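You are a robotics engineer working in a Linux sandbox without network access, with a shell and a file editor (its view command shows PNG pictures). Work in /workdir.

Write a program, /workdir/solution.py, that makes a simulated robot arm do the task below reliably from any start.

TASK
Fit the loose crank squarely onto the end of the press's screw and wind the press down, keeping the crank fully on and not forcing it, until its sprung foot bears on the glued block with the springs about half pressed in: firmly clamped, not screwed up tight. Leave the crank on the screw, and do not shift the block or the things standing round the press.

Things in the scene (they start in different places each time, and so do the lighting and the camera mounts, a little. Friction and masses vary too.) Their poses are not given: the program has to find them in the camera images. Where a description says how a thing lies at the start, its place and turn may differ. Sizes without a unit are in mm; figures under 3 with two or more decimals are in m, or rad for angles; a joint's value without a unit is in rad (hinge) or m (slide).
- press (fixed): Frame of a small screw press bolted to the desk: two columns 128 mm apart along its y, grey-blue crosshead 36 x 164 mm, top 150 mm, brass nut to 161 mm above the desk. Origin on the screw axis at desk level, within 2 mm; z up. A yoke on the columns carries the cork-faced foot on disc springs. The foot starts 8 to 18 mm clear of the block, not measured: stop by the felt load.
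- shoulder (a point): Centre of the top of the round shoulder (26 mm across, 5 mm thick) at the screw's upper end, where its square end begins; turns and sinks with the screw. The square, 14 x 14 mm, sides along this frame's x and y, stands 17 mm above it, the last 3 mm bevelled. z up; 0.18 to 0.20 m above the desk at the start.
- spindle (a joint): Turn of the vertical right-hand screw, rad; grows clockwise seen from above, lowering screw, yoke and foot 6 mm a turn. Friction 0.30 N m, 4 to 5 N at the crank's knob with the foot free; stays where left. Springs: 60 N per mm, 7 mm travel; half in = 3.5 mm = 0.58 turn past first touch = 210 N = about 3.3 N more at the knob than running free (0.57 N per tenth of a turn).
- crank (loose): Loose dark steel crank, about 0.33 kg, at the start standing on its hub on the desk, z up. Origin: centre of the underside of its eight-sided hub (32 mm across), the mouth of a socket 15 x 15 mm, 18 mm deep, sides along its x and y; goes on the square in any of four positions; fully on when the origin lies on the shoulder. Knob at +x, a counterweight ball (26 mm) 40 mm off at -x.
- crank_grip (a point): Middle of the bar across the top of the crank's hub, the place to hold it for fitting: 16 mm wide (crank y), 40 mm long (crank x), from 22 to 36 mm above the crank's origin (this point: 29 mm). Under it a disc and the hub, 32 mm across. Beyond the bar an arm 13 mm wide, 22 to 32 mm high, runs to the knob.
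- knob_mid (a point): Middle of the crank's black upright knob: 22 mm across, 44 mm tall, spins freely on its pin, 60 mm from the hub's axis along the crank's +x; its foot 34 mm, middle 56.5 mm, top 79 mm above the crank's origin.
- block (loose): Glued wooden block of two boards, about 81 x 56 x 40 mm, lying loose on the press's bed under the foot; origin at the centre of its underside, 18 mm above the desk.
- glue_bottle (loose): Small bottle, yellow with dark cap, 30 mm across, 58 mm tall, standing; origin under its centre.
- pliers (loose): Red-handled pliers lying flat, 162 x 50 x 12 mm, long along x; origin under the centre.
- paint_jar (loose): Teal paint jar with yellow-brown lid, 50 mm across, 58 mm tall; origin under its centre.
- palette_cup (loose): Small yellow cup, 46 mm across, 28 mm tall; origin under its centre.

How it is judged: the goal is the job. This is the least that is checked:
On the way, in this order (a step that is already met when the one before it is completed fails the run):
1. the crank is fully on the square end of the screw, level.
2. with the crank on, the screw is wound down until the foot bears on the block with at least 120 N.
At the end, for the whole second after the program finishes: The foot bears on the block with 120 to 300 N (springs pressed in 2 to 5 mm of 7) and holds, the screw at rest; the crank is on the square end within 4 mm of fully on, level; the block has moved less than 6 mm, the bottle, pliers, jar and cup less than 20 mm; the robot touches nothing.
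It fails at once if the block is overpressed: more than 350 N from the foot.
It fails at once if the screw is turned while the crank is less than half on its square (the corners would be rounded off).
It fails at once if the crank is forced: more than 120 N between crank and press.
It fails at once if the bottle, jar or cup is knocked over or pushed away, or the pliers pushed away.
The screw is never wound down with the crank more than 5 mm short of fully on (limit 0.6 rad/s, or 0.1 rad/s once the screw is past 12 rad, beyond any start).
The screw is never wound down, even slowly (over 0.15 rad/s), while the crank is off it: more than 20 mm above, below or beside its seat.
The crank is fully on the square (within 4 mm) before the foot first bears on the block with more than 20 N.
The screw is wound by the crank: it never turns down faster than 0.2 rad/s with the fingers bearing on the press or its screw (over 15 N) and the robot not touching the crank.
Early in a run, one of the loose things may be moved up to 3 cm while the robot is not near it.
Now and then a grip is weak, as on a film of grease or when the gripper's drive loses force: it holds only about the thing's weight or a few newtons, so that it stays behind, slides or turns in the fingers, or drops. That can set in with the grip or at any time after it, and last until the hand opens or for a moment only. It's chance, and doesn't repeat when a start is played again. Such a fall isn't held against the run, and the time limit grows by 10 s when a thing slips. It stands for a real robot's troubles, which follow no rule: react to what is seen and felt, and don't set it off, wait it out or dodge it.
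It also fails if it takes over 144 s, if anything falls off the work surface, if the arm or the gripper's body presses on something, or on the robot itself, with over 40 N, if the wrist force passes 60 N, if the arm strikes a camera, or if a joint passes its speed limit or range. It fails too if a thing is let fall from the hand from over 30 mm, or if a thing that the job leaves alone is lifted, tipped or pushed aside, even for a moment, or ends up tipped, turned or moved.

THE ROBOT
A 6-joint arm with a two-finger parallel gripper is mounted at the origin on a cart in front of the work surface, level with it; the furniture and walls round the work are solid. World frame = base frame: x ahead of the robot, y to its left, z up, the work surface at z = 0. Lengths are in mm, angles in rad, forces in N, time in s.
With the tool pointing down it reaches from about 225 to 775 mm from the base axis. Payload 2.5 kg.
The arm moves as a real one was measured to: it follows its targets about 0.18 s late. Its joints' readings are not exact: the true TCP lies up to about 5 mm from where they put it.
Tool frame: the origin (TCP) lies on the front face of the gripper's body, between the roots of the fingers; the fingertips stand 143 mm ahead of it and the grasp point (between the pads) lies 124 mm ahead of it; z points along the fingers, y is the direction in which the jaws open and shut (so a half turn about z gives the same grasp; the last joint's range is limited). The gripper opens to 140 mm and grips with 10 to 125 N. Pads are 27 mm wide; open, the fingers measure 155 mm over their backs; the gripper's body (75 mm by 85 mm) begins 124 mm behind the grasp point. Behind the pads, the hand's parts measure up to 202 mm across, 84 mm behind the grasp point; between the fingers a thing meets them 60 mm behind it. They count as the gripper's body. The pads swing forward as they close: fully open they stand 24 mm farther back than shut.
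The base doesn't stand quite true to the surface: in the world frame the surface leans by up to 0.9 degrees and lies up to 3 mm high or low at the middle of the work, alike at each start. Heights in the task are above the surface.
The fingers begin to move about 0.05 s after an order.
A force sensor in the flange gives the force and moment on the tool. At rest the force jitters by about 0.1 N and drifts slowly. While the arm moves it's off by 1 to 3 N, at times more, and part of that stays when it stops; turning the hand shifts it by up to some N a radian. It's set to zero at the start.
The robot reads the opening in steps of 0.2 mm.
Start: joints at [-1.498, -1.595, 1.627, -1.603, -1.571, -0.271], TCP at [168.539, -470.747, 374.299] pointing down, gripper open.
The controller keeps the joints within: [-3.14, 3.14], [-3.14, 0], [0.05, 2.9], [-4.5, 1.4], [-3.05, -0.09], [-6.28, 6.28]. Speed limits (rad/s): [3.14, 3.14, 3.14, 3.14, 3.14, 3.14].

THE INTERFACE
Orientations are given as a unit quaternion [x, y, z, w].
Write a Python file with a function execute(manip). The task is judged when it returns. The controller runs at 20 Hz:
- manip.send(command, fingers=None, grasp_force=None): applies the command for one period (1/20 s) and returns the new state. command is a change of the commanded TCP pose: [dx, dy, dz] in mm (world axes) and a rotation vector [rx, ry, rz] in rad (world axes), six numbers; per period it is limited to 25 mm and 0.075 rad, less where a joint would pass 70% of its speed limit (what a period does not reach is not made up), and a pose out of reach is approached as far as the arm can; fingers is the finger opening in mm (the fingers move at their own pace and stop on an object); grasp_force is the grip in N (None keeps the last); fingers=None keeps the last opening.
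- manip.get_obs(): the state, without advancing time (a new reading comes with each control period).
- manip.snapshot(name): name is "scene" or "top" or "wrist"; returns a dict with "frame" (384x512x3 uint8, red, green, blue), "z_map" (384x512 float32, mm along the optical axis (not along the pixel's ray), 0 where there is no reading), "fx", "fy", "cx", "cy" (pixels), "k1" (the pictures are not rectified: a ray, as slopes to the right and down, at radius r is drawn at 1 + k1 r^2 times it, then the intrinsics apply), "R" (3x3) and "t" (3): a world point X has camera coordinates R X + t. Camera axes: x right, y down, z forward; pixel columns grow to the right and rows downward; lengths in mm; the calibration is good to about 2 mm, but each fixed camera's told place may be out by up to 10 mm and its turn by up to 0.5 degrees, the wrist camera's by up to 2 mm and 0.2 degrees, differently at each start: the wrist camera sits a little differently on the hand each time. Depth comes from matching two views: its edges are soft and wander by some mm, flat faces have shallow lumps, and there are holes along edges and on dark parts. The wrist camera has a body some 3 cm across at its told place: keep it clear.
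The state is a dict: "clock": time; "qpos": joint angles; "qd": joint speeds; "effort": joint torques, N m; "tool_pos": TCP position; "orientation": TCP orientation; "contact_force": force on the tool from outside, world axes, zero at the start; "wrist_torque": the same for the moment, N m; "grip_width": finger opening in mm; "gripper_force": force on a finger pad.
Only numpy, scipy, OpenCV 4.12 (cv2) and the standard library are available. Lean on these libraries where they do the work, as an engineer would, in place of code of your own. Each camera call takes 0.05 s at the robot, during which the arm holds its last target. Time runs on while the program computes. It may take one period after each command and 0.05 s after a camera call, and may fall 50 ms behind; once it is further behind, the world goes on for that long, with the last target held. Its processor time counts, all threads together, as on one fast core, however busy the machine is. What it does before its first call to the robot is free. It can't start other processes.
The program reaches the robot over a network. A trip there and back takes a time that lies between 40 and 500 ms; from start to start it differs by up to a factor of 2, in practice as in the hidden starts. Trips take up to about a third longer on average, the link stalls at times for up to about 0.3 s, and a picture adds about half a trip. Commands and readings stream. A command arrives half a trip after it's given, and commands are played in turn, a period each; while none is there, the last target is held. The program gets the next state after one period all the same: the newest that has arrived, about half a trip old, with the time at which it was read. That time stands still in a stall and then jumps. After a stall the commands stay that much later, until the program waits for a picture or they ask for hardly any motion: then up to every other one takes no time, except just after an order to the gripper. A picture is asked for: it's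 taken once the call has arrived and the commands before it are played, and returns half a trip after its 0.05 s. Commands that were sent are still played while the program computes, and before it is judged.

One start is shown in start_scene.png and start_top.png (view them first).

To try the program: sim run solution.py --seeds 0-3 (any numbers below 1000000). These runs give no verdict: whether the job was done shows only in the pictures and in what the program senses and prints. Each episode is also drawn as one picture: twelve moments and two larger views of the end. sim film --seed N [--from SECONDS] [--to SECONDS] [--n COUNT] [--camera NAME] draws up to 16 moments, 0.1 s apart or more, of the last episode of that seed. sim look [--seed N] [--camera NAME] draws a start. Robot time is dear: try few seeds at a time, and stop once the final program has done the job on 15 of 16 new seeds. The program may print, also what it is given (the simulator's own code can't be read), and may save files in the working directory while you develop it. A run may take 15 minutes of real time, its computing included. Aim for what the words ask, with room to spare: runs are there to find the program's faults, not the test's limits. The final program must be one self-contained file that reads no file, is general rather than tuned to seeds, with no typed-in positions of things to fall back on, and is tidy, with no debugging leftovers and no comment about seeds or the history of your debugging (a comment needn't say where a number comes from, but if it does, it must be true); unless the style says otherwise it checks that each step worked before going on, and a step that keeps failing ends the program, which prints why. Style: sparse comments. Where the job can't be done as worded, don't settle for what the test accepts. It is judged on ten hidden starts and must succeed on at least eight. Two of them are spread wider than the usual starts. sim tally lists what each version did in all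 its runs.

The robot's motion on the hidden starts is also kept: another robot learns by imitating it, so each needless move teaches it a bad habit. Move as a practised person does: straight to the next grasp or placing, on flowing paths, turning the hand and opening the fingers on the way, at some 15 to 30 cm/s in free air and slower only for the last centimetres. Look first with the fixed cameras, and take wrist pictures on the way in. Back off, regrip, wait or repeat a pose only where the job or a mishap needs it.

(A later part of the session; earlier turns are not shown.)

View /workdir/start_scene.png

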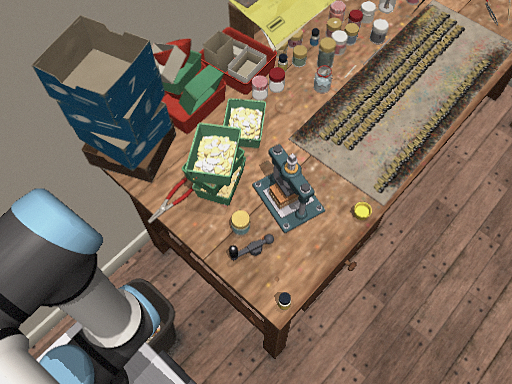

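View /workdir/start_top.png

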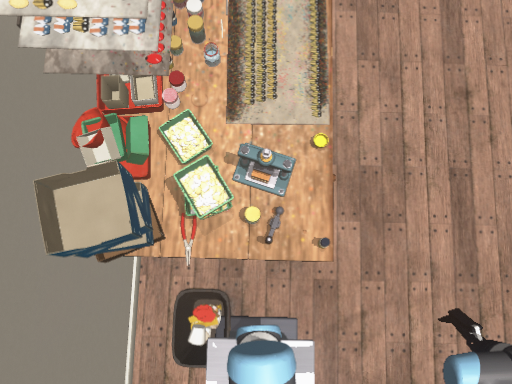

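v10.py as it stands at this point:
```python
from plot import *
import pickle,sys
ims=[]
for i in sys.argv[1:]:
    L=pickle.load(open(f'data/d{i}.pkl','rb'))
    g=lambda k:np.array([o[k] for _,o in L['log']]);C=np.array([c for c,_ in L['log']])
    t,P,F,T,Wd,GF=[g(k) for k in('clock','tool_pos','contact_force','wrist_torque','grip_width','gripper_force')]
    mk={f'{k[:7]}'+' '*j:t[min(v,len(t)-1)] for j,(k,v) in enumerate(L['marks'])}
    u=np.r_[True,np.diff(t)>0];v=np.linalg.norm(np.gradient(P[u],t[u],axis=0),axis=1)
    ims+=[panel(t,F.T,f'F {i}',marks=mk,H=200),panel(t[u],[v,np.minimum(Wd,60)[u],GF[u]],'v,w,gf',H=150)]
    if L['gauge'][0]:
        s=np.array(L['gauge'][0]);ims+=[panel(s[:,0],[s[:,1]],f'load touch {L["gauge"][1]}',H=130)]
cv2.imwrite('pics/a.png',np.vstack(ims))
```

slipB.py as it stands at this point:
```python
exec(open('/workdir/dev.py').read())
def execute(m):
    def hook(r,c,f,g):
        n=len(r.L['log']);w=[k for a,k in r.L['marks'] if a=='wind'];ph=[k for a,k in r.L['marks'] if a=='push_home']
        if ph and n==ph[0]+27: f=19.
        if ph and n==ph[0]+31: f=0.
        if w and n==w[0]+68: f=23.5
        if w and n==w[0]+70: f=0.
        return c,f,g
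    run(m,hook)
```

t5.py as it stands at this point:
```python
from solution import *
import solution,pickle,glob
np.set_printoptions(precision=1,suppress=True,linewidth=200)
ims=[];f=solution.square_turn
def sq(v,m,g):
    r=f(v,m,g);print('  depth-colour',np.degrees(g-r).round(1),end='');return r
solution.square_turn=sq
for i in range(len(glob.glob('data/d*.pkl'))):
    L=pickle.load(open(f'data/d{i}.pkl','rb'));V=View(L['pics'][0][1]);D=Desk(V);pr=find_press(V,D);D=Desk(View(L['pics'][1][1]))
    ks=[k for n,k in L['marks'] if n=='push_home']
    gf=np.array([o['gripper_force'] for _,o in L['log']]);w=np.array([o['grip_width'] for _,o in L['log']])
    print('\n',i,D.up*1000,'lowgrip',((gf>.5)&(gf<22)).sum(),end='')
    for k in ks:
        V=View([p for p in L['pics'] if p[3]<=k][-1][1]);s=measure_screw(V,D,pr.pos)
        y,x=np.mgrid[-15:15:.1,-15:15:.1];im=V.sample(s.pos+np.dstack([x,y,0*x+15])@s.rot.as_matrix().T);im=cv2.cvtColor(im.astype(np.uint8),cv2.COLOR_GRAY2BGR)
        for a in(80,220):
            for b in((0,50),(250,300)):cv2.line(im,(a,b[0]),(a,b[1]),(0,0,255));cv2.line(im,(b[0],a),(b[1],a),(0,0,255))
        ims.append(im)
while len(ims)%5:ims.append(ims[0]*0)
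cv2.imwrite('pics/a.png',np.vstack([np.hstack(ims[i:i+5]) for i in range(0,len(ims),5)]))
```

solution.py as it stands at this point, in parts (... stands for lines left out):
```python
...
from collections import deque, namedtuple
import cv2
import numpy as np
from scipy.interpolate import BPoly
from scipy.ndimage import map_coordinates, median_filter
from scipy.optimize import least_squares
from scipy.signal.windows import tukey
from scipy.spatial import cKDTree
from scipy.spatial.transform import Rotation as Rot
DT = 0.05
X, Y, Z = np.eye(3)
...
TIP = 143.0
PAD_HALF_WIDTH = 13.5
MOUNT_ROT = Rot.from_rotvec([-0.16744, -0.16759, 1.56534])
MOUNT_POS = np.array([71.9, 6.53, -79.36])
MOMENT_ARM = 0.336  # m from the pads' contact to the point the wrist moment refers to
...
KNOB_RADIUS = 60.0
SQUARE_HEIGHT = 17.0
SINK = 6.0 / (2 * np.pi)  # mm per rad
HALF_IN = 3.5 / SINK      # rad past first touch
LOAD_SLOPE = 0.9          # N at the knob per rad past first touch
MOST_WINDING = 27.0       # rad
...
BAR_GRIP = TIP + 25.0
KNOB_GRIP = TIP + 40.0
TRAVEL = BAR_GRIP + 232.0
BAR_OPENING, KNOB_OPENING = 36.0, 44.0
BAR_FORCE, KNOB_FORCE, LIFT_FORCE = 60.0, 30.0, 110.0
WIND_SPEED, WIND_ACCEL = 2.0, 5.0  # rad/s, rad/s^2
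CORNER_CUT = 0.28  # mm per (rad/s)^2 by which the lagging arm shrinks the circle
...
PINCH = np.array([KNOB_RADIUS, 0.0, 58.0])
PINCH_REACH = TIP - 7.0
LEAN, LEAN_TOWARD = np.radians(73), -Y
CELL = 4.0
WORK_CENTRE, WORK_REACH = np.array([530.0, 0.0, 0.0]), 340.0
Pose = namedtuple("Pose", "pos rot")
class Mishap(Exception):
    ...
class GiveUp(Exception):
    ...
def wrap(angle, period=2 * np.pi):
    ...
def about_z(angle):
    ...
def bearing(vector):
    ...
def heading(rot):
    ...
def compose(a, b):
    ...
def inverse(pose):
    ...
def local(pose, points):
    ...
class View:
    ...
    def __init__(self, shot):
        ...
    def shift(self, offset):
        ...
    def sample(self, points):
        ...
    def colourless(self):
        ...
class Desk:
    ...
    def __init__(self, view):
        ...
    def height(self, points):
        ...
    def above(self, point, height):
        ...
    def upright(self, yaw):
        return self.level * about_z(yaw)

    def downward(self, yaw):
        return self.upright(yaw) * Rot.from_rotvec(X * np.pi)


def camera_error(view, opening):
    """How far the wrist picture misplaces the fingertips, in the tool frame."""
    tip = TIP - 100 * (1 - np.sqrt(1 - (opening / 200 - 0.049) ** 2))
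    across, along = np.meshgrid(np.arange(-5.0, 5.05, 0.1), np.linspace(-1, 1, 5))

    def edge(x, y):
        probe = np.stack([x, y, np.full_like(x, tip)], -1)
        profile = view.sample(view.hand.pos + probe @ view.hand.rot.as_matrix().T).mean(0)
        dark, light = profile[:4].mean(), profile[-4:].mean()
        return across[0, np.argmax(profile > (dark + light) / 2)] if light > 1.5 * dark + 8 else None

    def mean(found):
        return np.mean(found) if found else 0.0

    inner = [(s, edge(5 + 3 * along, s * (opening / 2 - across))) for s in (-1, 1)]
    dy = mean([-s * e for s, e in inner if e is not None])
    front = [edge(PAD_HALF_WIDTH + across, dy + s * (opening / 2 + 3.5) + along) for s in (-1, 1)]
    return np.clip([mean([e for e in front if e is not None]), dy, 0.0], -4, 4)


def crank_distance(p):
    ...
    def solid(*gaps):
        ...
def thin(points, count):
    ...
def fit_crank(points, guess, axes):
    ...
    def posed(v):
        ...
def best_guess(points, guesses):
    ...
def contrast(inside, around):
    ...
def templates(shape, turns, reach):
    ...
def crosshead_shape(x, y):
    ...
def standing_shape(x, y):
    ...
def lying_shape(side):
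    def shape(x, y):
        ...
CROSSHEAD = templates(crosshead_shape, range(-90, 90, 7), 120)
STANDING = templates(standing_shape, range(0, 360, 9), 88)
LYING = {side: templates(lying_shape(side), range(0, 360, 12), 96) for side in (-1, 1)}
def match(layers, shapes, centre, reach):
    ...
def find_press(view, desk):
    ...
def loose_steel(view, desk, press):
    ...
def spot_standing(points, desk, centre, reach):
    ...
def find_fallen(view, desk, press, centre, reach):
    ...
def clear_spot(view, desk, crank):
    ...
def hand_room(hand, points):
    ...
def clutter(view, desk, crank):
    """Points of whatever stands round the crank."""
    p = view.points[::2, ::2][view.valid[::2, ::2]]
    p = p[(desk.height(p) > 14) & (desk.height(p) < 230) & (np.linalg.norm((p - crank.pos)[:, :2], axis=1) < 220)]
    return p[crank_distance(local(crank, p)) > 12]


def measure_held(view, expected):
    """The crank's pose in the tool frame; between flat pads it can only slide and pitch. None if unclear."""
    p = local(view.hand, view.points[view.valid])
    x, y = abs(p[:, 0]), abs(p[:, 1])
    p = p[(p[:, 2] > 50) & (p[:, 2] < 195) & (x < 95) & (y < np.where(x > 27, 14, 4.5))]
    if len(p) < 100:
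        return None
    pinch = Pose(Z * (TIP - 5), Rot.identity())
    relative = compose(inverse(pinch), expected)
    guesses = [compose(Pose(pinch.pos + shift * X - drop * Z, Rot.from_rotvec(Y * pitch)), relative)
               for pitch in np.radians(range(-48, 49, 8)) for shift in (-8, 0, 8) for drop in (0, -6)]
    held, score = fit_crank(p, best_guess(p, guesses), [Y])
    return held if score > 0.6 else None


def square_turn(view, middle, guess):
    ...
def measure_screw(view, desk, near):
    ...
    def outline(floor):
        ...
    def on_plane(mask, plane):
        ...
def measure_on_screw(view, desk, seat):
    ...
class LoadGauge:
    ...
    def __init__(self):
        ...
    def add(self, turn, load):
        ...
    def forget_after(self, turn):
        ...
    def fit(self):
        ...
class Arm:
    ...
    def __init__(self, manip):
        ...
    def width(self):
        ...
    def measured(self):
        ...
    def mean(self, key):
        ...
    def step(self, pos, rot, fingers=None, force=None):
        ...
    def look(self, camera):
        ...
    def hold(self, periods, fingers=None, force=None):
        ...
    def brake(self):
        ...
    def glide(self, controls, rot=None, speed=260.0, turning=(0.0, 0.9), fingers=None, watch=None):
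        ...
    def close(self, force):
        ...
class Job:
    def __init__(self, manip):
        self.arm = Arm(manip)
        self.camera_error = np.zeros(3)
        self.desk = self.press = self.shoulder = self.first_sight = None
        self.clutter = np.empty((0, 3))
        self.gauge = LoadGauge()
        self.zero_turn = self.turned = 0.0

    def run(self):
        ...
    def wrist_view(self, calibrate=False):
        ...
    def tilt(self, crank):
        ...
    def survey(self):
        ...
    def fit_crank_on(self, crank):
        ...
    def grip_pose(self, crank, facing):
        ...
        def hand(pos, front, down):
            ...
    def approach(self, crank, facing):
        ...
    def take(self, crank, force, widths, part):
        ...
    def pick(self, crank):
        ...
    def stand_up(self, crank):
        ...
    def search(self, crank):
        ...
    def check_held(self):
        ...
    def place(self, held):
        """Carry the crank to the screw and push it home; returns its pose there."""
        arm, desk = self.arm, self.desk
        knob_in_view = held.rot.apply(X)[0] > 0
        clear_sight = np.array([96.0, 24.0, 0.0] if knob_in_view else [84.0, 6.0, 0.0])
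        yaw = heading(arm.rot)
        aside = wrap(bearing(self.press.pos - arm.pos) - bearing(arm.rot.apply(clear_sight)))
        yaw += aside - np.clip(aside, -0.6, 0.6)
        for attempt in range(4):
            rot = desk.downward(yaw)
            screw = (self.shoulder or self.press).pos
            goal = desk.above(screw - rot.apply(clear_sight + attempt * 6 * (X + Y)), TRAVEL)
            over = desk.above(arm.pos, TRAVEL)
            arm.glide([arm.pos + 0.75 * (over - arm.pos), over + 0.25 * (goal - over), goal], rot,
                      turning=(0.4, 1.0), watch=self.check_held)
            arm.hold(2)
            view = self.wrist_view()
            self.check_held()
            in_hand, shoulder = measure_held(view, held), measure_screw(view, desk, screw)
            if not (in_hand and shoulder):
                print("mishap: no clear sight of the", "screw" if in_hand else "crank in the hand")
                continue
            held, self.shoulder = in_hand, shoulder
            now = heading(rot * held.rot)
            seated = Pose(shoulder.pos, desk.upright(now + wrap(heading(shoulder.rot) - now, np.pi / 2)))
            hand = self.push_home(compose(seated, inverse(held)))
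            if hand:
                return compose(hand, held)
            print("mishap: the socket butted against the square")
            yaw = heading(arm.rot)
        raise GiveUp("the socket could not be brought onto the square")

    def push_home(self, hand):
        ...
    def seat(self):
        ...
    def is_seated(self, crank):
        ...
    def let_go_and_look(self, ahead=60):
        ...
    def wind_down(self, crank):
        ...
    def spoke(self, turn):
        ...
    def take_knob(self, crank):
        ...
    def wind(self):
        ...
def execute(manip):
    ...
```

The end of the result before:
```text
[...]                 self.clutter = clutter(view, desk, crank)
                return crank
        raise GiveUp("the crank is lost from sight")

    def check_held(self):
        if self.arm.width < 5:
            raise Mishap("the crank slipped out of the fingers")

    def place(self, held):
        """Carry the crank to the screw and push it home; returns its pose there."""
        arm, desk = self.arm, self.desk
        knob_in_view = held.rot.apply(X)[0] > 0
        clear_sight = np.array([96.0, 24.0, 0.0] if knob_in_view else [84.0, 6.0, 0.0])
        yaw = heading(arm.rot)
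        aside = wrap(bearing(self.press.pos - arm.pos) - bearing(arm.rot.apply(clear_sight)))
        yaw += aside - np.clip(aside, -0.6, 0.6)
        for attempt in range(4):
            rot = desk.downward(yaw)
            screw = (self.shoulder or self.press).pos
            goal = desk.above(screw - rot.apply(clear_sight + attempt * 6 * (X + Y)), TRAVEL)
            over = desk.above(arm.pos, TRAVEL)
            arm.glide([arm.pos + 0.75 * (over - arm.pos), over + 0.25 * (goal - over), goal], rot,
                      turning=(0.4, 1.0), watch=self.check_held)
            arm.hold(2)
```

```bash
cd /workdir; grep -n "print(" solution.py; sim run solution.py --seeds 100-107
```

```text
577:                print("mishap:", mishap)
705:                print("mishap: no clear sight of the", "screw" if in_hand else "crank in the hand")
713:            print("mishap: the socket butted against the square")
776:                print("mishap:", mishap)
784:                print(f"clamped {(self.turned - gauge.touch) / (2 * np.pi):.2f} turn past first touch, "
854:        print("stopped:", reason)
seed 100: ran (26.79 s, 0.23 s of it while the program computed)
  peaks (forces smoothed over 0.04 s; joint_speed as a share of its limit): {'wrist_N': 9.75, 'joint_speed': 0.25}
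  printed:
    clamped 0.56 turn past first touch, 3.0 N more at the knob than running free
seed 101: ran (30.9 s, 0.23 s of it while the program computed)
  peaks (forces smoothed over 0.04 s; joint_speed as a share of its limit): {'wrist_N': 14.74, 'joint_speed': 0.24}
  printed:
    clamped 0.56 turn past first touch, 3.0 N more at the knob than running free
seed 102: ran (30.12 s, 0.23 s of it while the program computed)
  peaks (forces smoothed over 0.04 s; joint_speed as a share of its limit): {'wrist_N': 9.02, 'joint_speed': 0.24}
  printed:
    clamped 0.57 turn past first touch, 3.1 N more at the knob than running free
seed 103: ran (27.1 s, 0.24 s of it while the program computed)
  peaks (forces smoothed over 0.04 s; joint_speed as a share of its limit): {'wrist_N': 12.77, 'joint_speed': 0.39}
  printed:
    clamped 0.57 turn past first touch, 3.1 N more at the knob than running free
seed 104: ran (29.37 s, 0.22 s of it while the program computed)
  peaks (forces smoothed over 0.04 s; joint_speed as a share of its limit): {'wrist_N': 11.52, 'joint_speed': 0.23}
  printed:
    clamped 0.56 turn past first touch, 3.2 N more at the knob than running free
seed 105: ran (29.77 s, 0.23 s of it while the program computed)
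  peaks (forces smoothed over 0.04 s; joint_speed as a share of its limit): {'wrist_N': 8.94, 'joint_speed': 0.24}
  printed:
    clamped 0.58 turn past first touch, 3.1 N more at the knob than running free
seed 106: ran (33.47 s, 0.21 s of it while the program computed)
  peaks (forces smoothed over 0.04 s; joint_speed as a share of its limit): {'wrist_N': 22.58, 'joint_speed': 0.32}
  printed:
    mishap: the socket butted against the square
    clamped 0.57 turn past first touch, 3.4 N more at the knob than running free
seed 107: ran (25.83 s, 0.23 s of it while the program computed)
  peaks (forces smoothed over 0.04 s; joint_speed as a share of its limit): {'wrist_N': 16.57, 'joint_speed': 0.28}
  printed:
    clamped 0.57 turn past first touch, 2.9 N more at the knob than running free
seed 100 drawn, picture: /workdir/pics/film_28_100.png
seed 101 drawn, picture: /workdir/pics/film_28_101.png
seed 102 drawn, picture: /workdir/pics/film_28_102.png
seed 103 drawn, picture: /workdir/pics/film_28_103.png
seed 104 drawn, picture: /workdir/pics/film_28_104.png
seed 105 drawn, picture: /workdir/pics/film_28_105.png
seed 106 drawn, picture: /workdir/pics/film_28_106.png
seed 107 drawn, picture: /workdir/pics/film_28_107.png
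8 run
```

```bash
cd /workdir; cat > verb.py <<'E'
exec(open('/workdir/dev.py').read())
def execute(m):
    np.set_printoptions(precision=2,suppress=True)
    for n in('measure_screw','measure_held','camera_error'):
        def mk(n,f):
            def g(*a):
                s=f(*a);print(n,s if s is None or n=='camera_error' else (s.pos,s.rot.as_euler('xyz',degrees=True)),a[0].hand.pos,np.degrees(NS['heading'](a[0].hand.rot)));return s
            return g
        NS[n]=mk(n,NS[n])
    run(m)
E
sim run verb.py --seeds 106; python3 v10.py 15; cp pics/a.png pics/b.png; sed -i 's/^for i in range(len(glob.glob(.data\/d\*.pkl.))):/for i in (15,):/' t5.py; python3 t5.py
```

View /workdir/pics/b.png

View /workdir/pics/a.png

```text
seed 106: ran (33.45 s, 0.36 s of it while the program computed)
  peaks (forces smoothed over 0.04 s; joint_speed as a share of its limit): {'wrist_N': 20.57, 'joint_speed': 0.32}
  printed:
    camera_error [1.2 2.6 0. ] [455.69  23.71 260.73] -98.98635445301608
    measure_held (array([  0.76,  -0.85, 168.66]), array([ 180. ,   -0.1, -180. ])) [566.37  39.29 399.18] -51.93328039659789
    measure_screw (array([631.31, -17.96, 188.25]), array([ 0.48, -0.44, -1.05])) [566.37  39.29 399.18] -51.93328039659789
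    mishap: the socket butted against the square
    measure_held (array([  0.81,  -1.05, 168.65]), array([ 180.  ,   -0.23, -180.  ])) [642.6   65.88 400.54] -91.02348611038845
    measure_screw (array([630.69, -19.8 , 187.99]), array([ 0.48, -0.44, -1.26])) [642.6   65.88 400.54] -91.02348611038845
    clamped 0.57 turn past first touch, 3.4 N more at the knob than running free
    saved 15 [('approach', 0.8), ('pick', 4.8), ('place', 6.9), ('push_home', 9.3), ('push_home', 14.9), ('wind_down', 19.5), ('take_knob', 19.6), ('wind', 21.5), ('let_go_and_look', 29.8)]
seed 106 drawn, picture: /workdir/pics/film_29_106.png
1 run

 15 [ -7.9  -8.2 999.9] lowgrip 1  depth-colour -2.0  depth-colour 2.0
```

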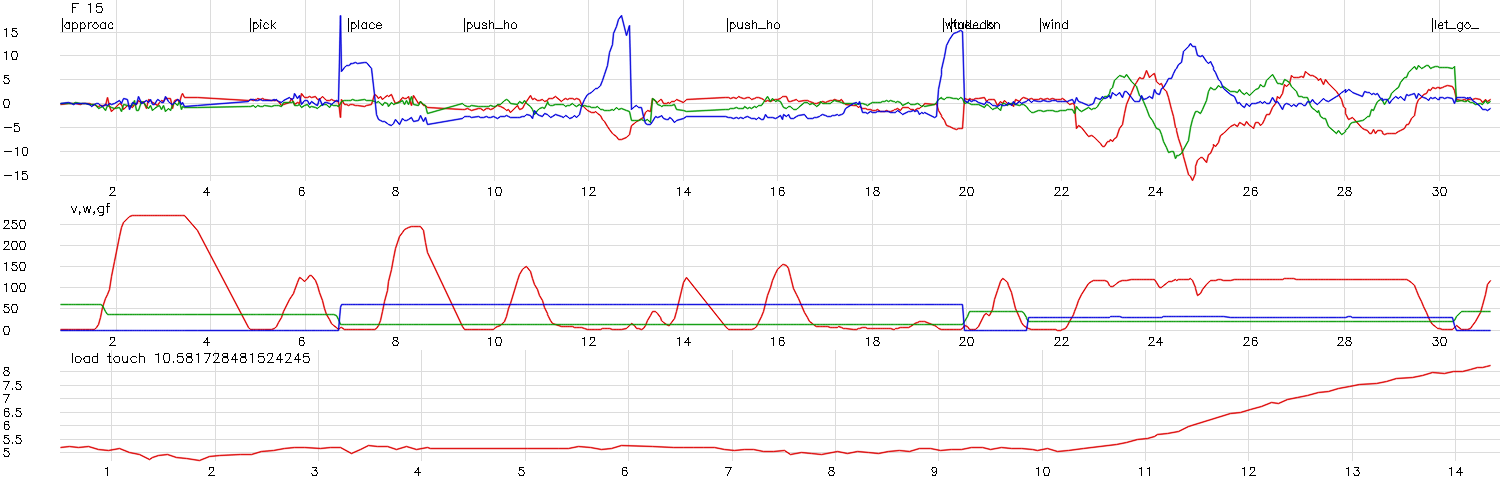

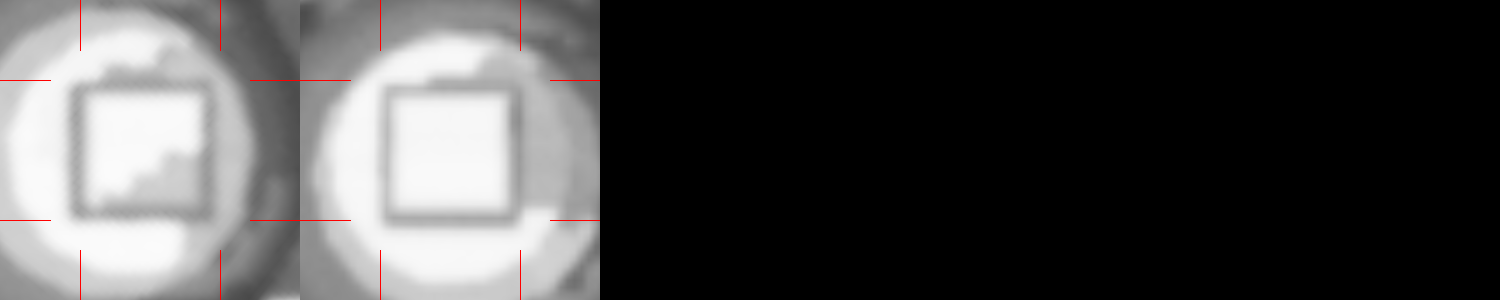

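```bash
cd /workdir; cat > t6.py <<'E'
from solution import *
from scipy.ndimage import gaussian_filter1d, grey_closing
import pickle
np.set_printoptions(precision=2,suppress=True,linewidth=200)
def refine(view,sh):
    r,s=np.meshgrid(np.arange(2,11.5,.1),np.arange(-4.5,4.6,.75));out=[]
    mid=sh.pos+sh.rot.apply(15.5*Z);eye=local(Pose(mid,sh.rot),view.eye)
    for k in range(4):
        rot=sh.rot*about_z(k*np.pi/2);prof=np.log(view.sample(mid+np.dstack([r,s,0*r])@rot.as_matrix().T)+5).mean(0)
        ridge=gaussian_filter1d(prof,6,order=2,mode='nearest');m=abs(r[0]-6.6)<2
        e=about_z(k*np.pi/2).inv().apply(eye);wall=max(e[0]-7,0)/e[2]*14
        out.append((r[0][m][ridge[m].argmax()],wall))
    return np.array(out)
F=pickle.load(open('data/f0.pkl','rb'))['pics'];E=pickle.load(open('data/e0.pkl','rb'))['pics'];D=Desk(View(F[4][1]))
def shift(o,g): 
    a=o[:,0]-g*o[:,1];return np.array([a[0]-a[2],a[1]-a[3],0])/2
for q in E[4:7]+[F[k] for k in(1,2,3,5,6,7)]:
    V=View(q[1]);s=measure_screw(V,D,np.array([686,-26,0.]));o=refine(V,s);print(s.pos,o.T.ravel(),(s.pos+s.rot.apply(shift(o,0)))[:2],(s.pos+s.rot.apply(shift(o,.3)))[:2])
rows=[]
for i in(0,1,2,3,8,9,10,11,12,13,14,15):
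    L=pickle.load(open(f'data/d{i}.pkl','rb'));V=View(L['pics'][0][1]);D=Desk(V);pr=find_press(V,D)
    kp=[k for n,k in L['marks'] if n=='pick'][-1];pp=[p for p in L['pics'] if p[3]<=kp][-1];V=View(pp[1]);D=Desk(V);ce=camera_error(V,36)
    P=np.array([o['tool_pos'] for _,o in L['log']]);T=np.array([o['wrist_torque'] for _,o in L['log']])
    M=L['marks'];j=[j for j,(n,k) in enumerate(M) if n=='wind'];a,b=M[j[0]][1],M[j[0]+1][1]
    kw=[k for n,k in M if n=='wind_down'][0];R=Rot.from_quat(L['log'][a+5][1]['orientation'])
    p=P[a+60:b-10]
    c=np.linalg.lstsq(np.c_[2*p[:,:2],np.ones(len(p))],(p[:,:2]**2).sum(1),rcond=None)[0][:2] if len(p)>70 else np.full(2,np.nan)
    for k in [k for n,k in M if n=='push_home']:
        V=View([p for p in L['pics'] if p[3]<=k][-1][1]);V.shift(-V.hand.rot.apply(ce));s=measure_screw(V,D,pr.pos);o=refine(V,s)
        h=max([measure_held(V,Pose(168*Z,Rot.from_rotvec(ax*np.pi))) for ax in(X,Y)],key=bool);side=np.sign(h.rot.apply(X)[0])
        top=s.pos+D.up*168
        f=lambda q,z:R.inv().apply(np.r_[q[:2]-(s.pos+D.up*z)[:2],0])[:2]
        home=[kk for kk in range(k,kw) if 7<(P[kk]-top)@D.up<10];home=home[-1] if home else kw-1
        sf=R.inv().apply(np.cross(D.up,T[home])/.37)[:2]
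        print(i,side,'held',h.pos[:2],'colour',R.inv().apply(s.rot.apply(shift(o,0)))[:2],R.inv().apply(s.rot.apply(shift(o,.3)))[:2],'| circle',f(c,178),'bore',f(P[home],176),'sideF',sf,'turn',np.degrees(wrap(heading(R)-heading(V.hand.rot))).round())
E
python3 t6.py
```

```text
[686.75 -30.32 189.18] [6.   6.8  6.7  6.4  0.   0.   0.   0.01] [686.36 -30.24] [686.36 -30.24]
[686.25 -30.7  188.87] [7.8  6.4  6.1  6.3  1.61 0.   0.   0.  ] [687.04 -30.39] [686.81 -30.47]
[686.45 -30.5  189.37] [6.4  6.7  7.4  7.1  0.   0.   0.76 1.59] [686.04 -30.85] [686.07 -30.59]
[686.48 -30.24 189.32] [6.3 6.3 6.  7.3 0.  0.  0.  0. ] [686.78 -30.66] [686.78 -30.66]
[686.99 -31.47 188.67] [8.5  6.9  8.5  5.8  3.88 0.   0.   0.  ] [686.82 -30.95] [686.27 -31.13]
[686.01 -30.03 189.58] [6.6  6.4  8.2  6.9  0.   0.   2.64 0.54] [685.34 -30.52] [685.69 -30.32]
[686.33 -29.7  189.51] [6.3  6.4  8.2  6.9  0.   0.   2.59 0.55] [685.51 -30.24] [685.85 -30.03]
[686.69 -31.21 188.65] [8.5  6.7  8.5  6.   3.35 0.   0.   0.07] [686.57 -30.88] [686.1  -31.04]
[686.64 -30.81 188.8 ] [8.1  6.8  6.   6.2  2.07 0.68 0.   0.  ] [687.55 -30.21] [687.28 -30.4 ]
0 1.0 held [ 0.67 -0.5 ] colour [-0.3 -0.1] [-0.19 -0.03] | circle [-1.21  0.97] bore [-1.07  0.69] sideF [-1.53  1.2 ] turn 38.0
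1 1.0 held [-10.84   1.  ] colour [-0.65 -0.4 ] [-0.56 -0.33] | circle [-0.36  0.47] bore [0.34 0.11] sideF [-1.11  2.22] turn 4.0
2 1.0 held [-6.12  1.24] colour [-0.45  0.1 ] [-0.37  0.1 ] | circle [-0.35  0.26] bore [-0.98 -0.14] sideF [-1.38  0.63] turn -17.0
3 1.0 held [-3.85  0.1 ] colour [-0.25 -0.  ] [-0.1  -0.03] | circle [0.27 0.86] bore [0.55 0.52] sideF [0.21 1.5 ] turn -10.0
8 1.0 held [-10.01   1.62] colour [-0.3  -0.15] [-0.19 -0.08] | circle [0.67 0.41] bore [-0.6  -0.06] sideF [0.04 1.92] turn 22.0
9 1.0 held [-9.55  0.05] colour [-0.25 -0.1 ] [-0.16 -0.1 ] | circle [0.52 0.83] bore [-0.19  0.23] sideF [-0.3  2.8] turn -24.0
10 1.0 held [ 0.81 -0.4 ] colour [-0.2  -0.55] [-0.08 -0.43] | circle [-0.85  0.89] bore [-1.34  0.59] sideF [-0.31  1.29] turn 30.0
11 1.0 held [ 0.02 -0.43] colour [-0.05 -0.6 ] [ 0.08 -0.41] | circle [nan nan] bore [-0.39  0.68] sideF [0.23 1.26] turn 22.0
12 1.0 held [-0.18 -0.4 ] colour [-0.    0.45] [0.29 0.54] | circle [nan nan] bore [-0.58  0.67] sideF [ 0.21 -0.1 ] turn -18.0
13 1.0 held [-0.3  -0.44] colour [-0.55  0.45] [-0.25  0.45] | circle [nan nan] bore [-2.48  0.77] sideF [0.33 0.03] turn -25.0
14 1.0 held [ 0.33 -0.99] colour [ 0.6  -0.85] [ 0.73 -0.59] | circle [nan nan] bore [-0.74  0.52] sideF [-0.66  0.03] turn 34.0
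14 1.0 held [-0.1  -0.56] colour [-0.4 -0.4] [-0.28 -0.29] | circle [nan nan] bore [0.2  0.55] sideF [-0.66  0.03] turn -0.0
15 1.0 held [-9.41  0.54] colour [0.2 0.8] [0.2  0.68] | circle [2.19 2.41] bore [1.71 1.98] sideF [0.02 1.25] turn -39.0
15 1.0 held [-9.66  1.08] colour [-0.3  -0.15] [-0.22 -0.14] | circle [0.34 1.83] bore [-0.14  1.4 ] sideF [0.02 1.25] turn -0.0
```

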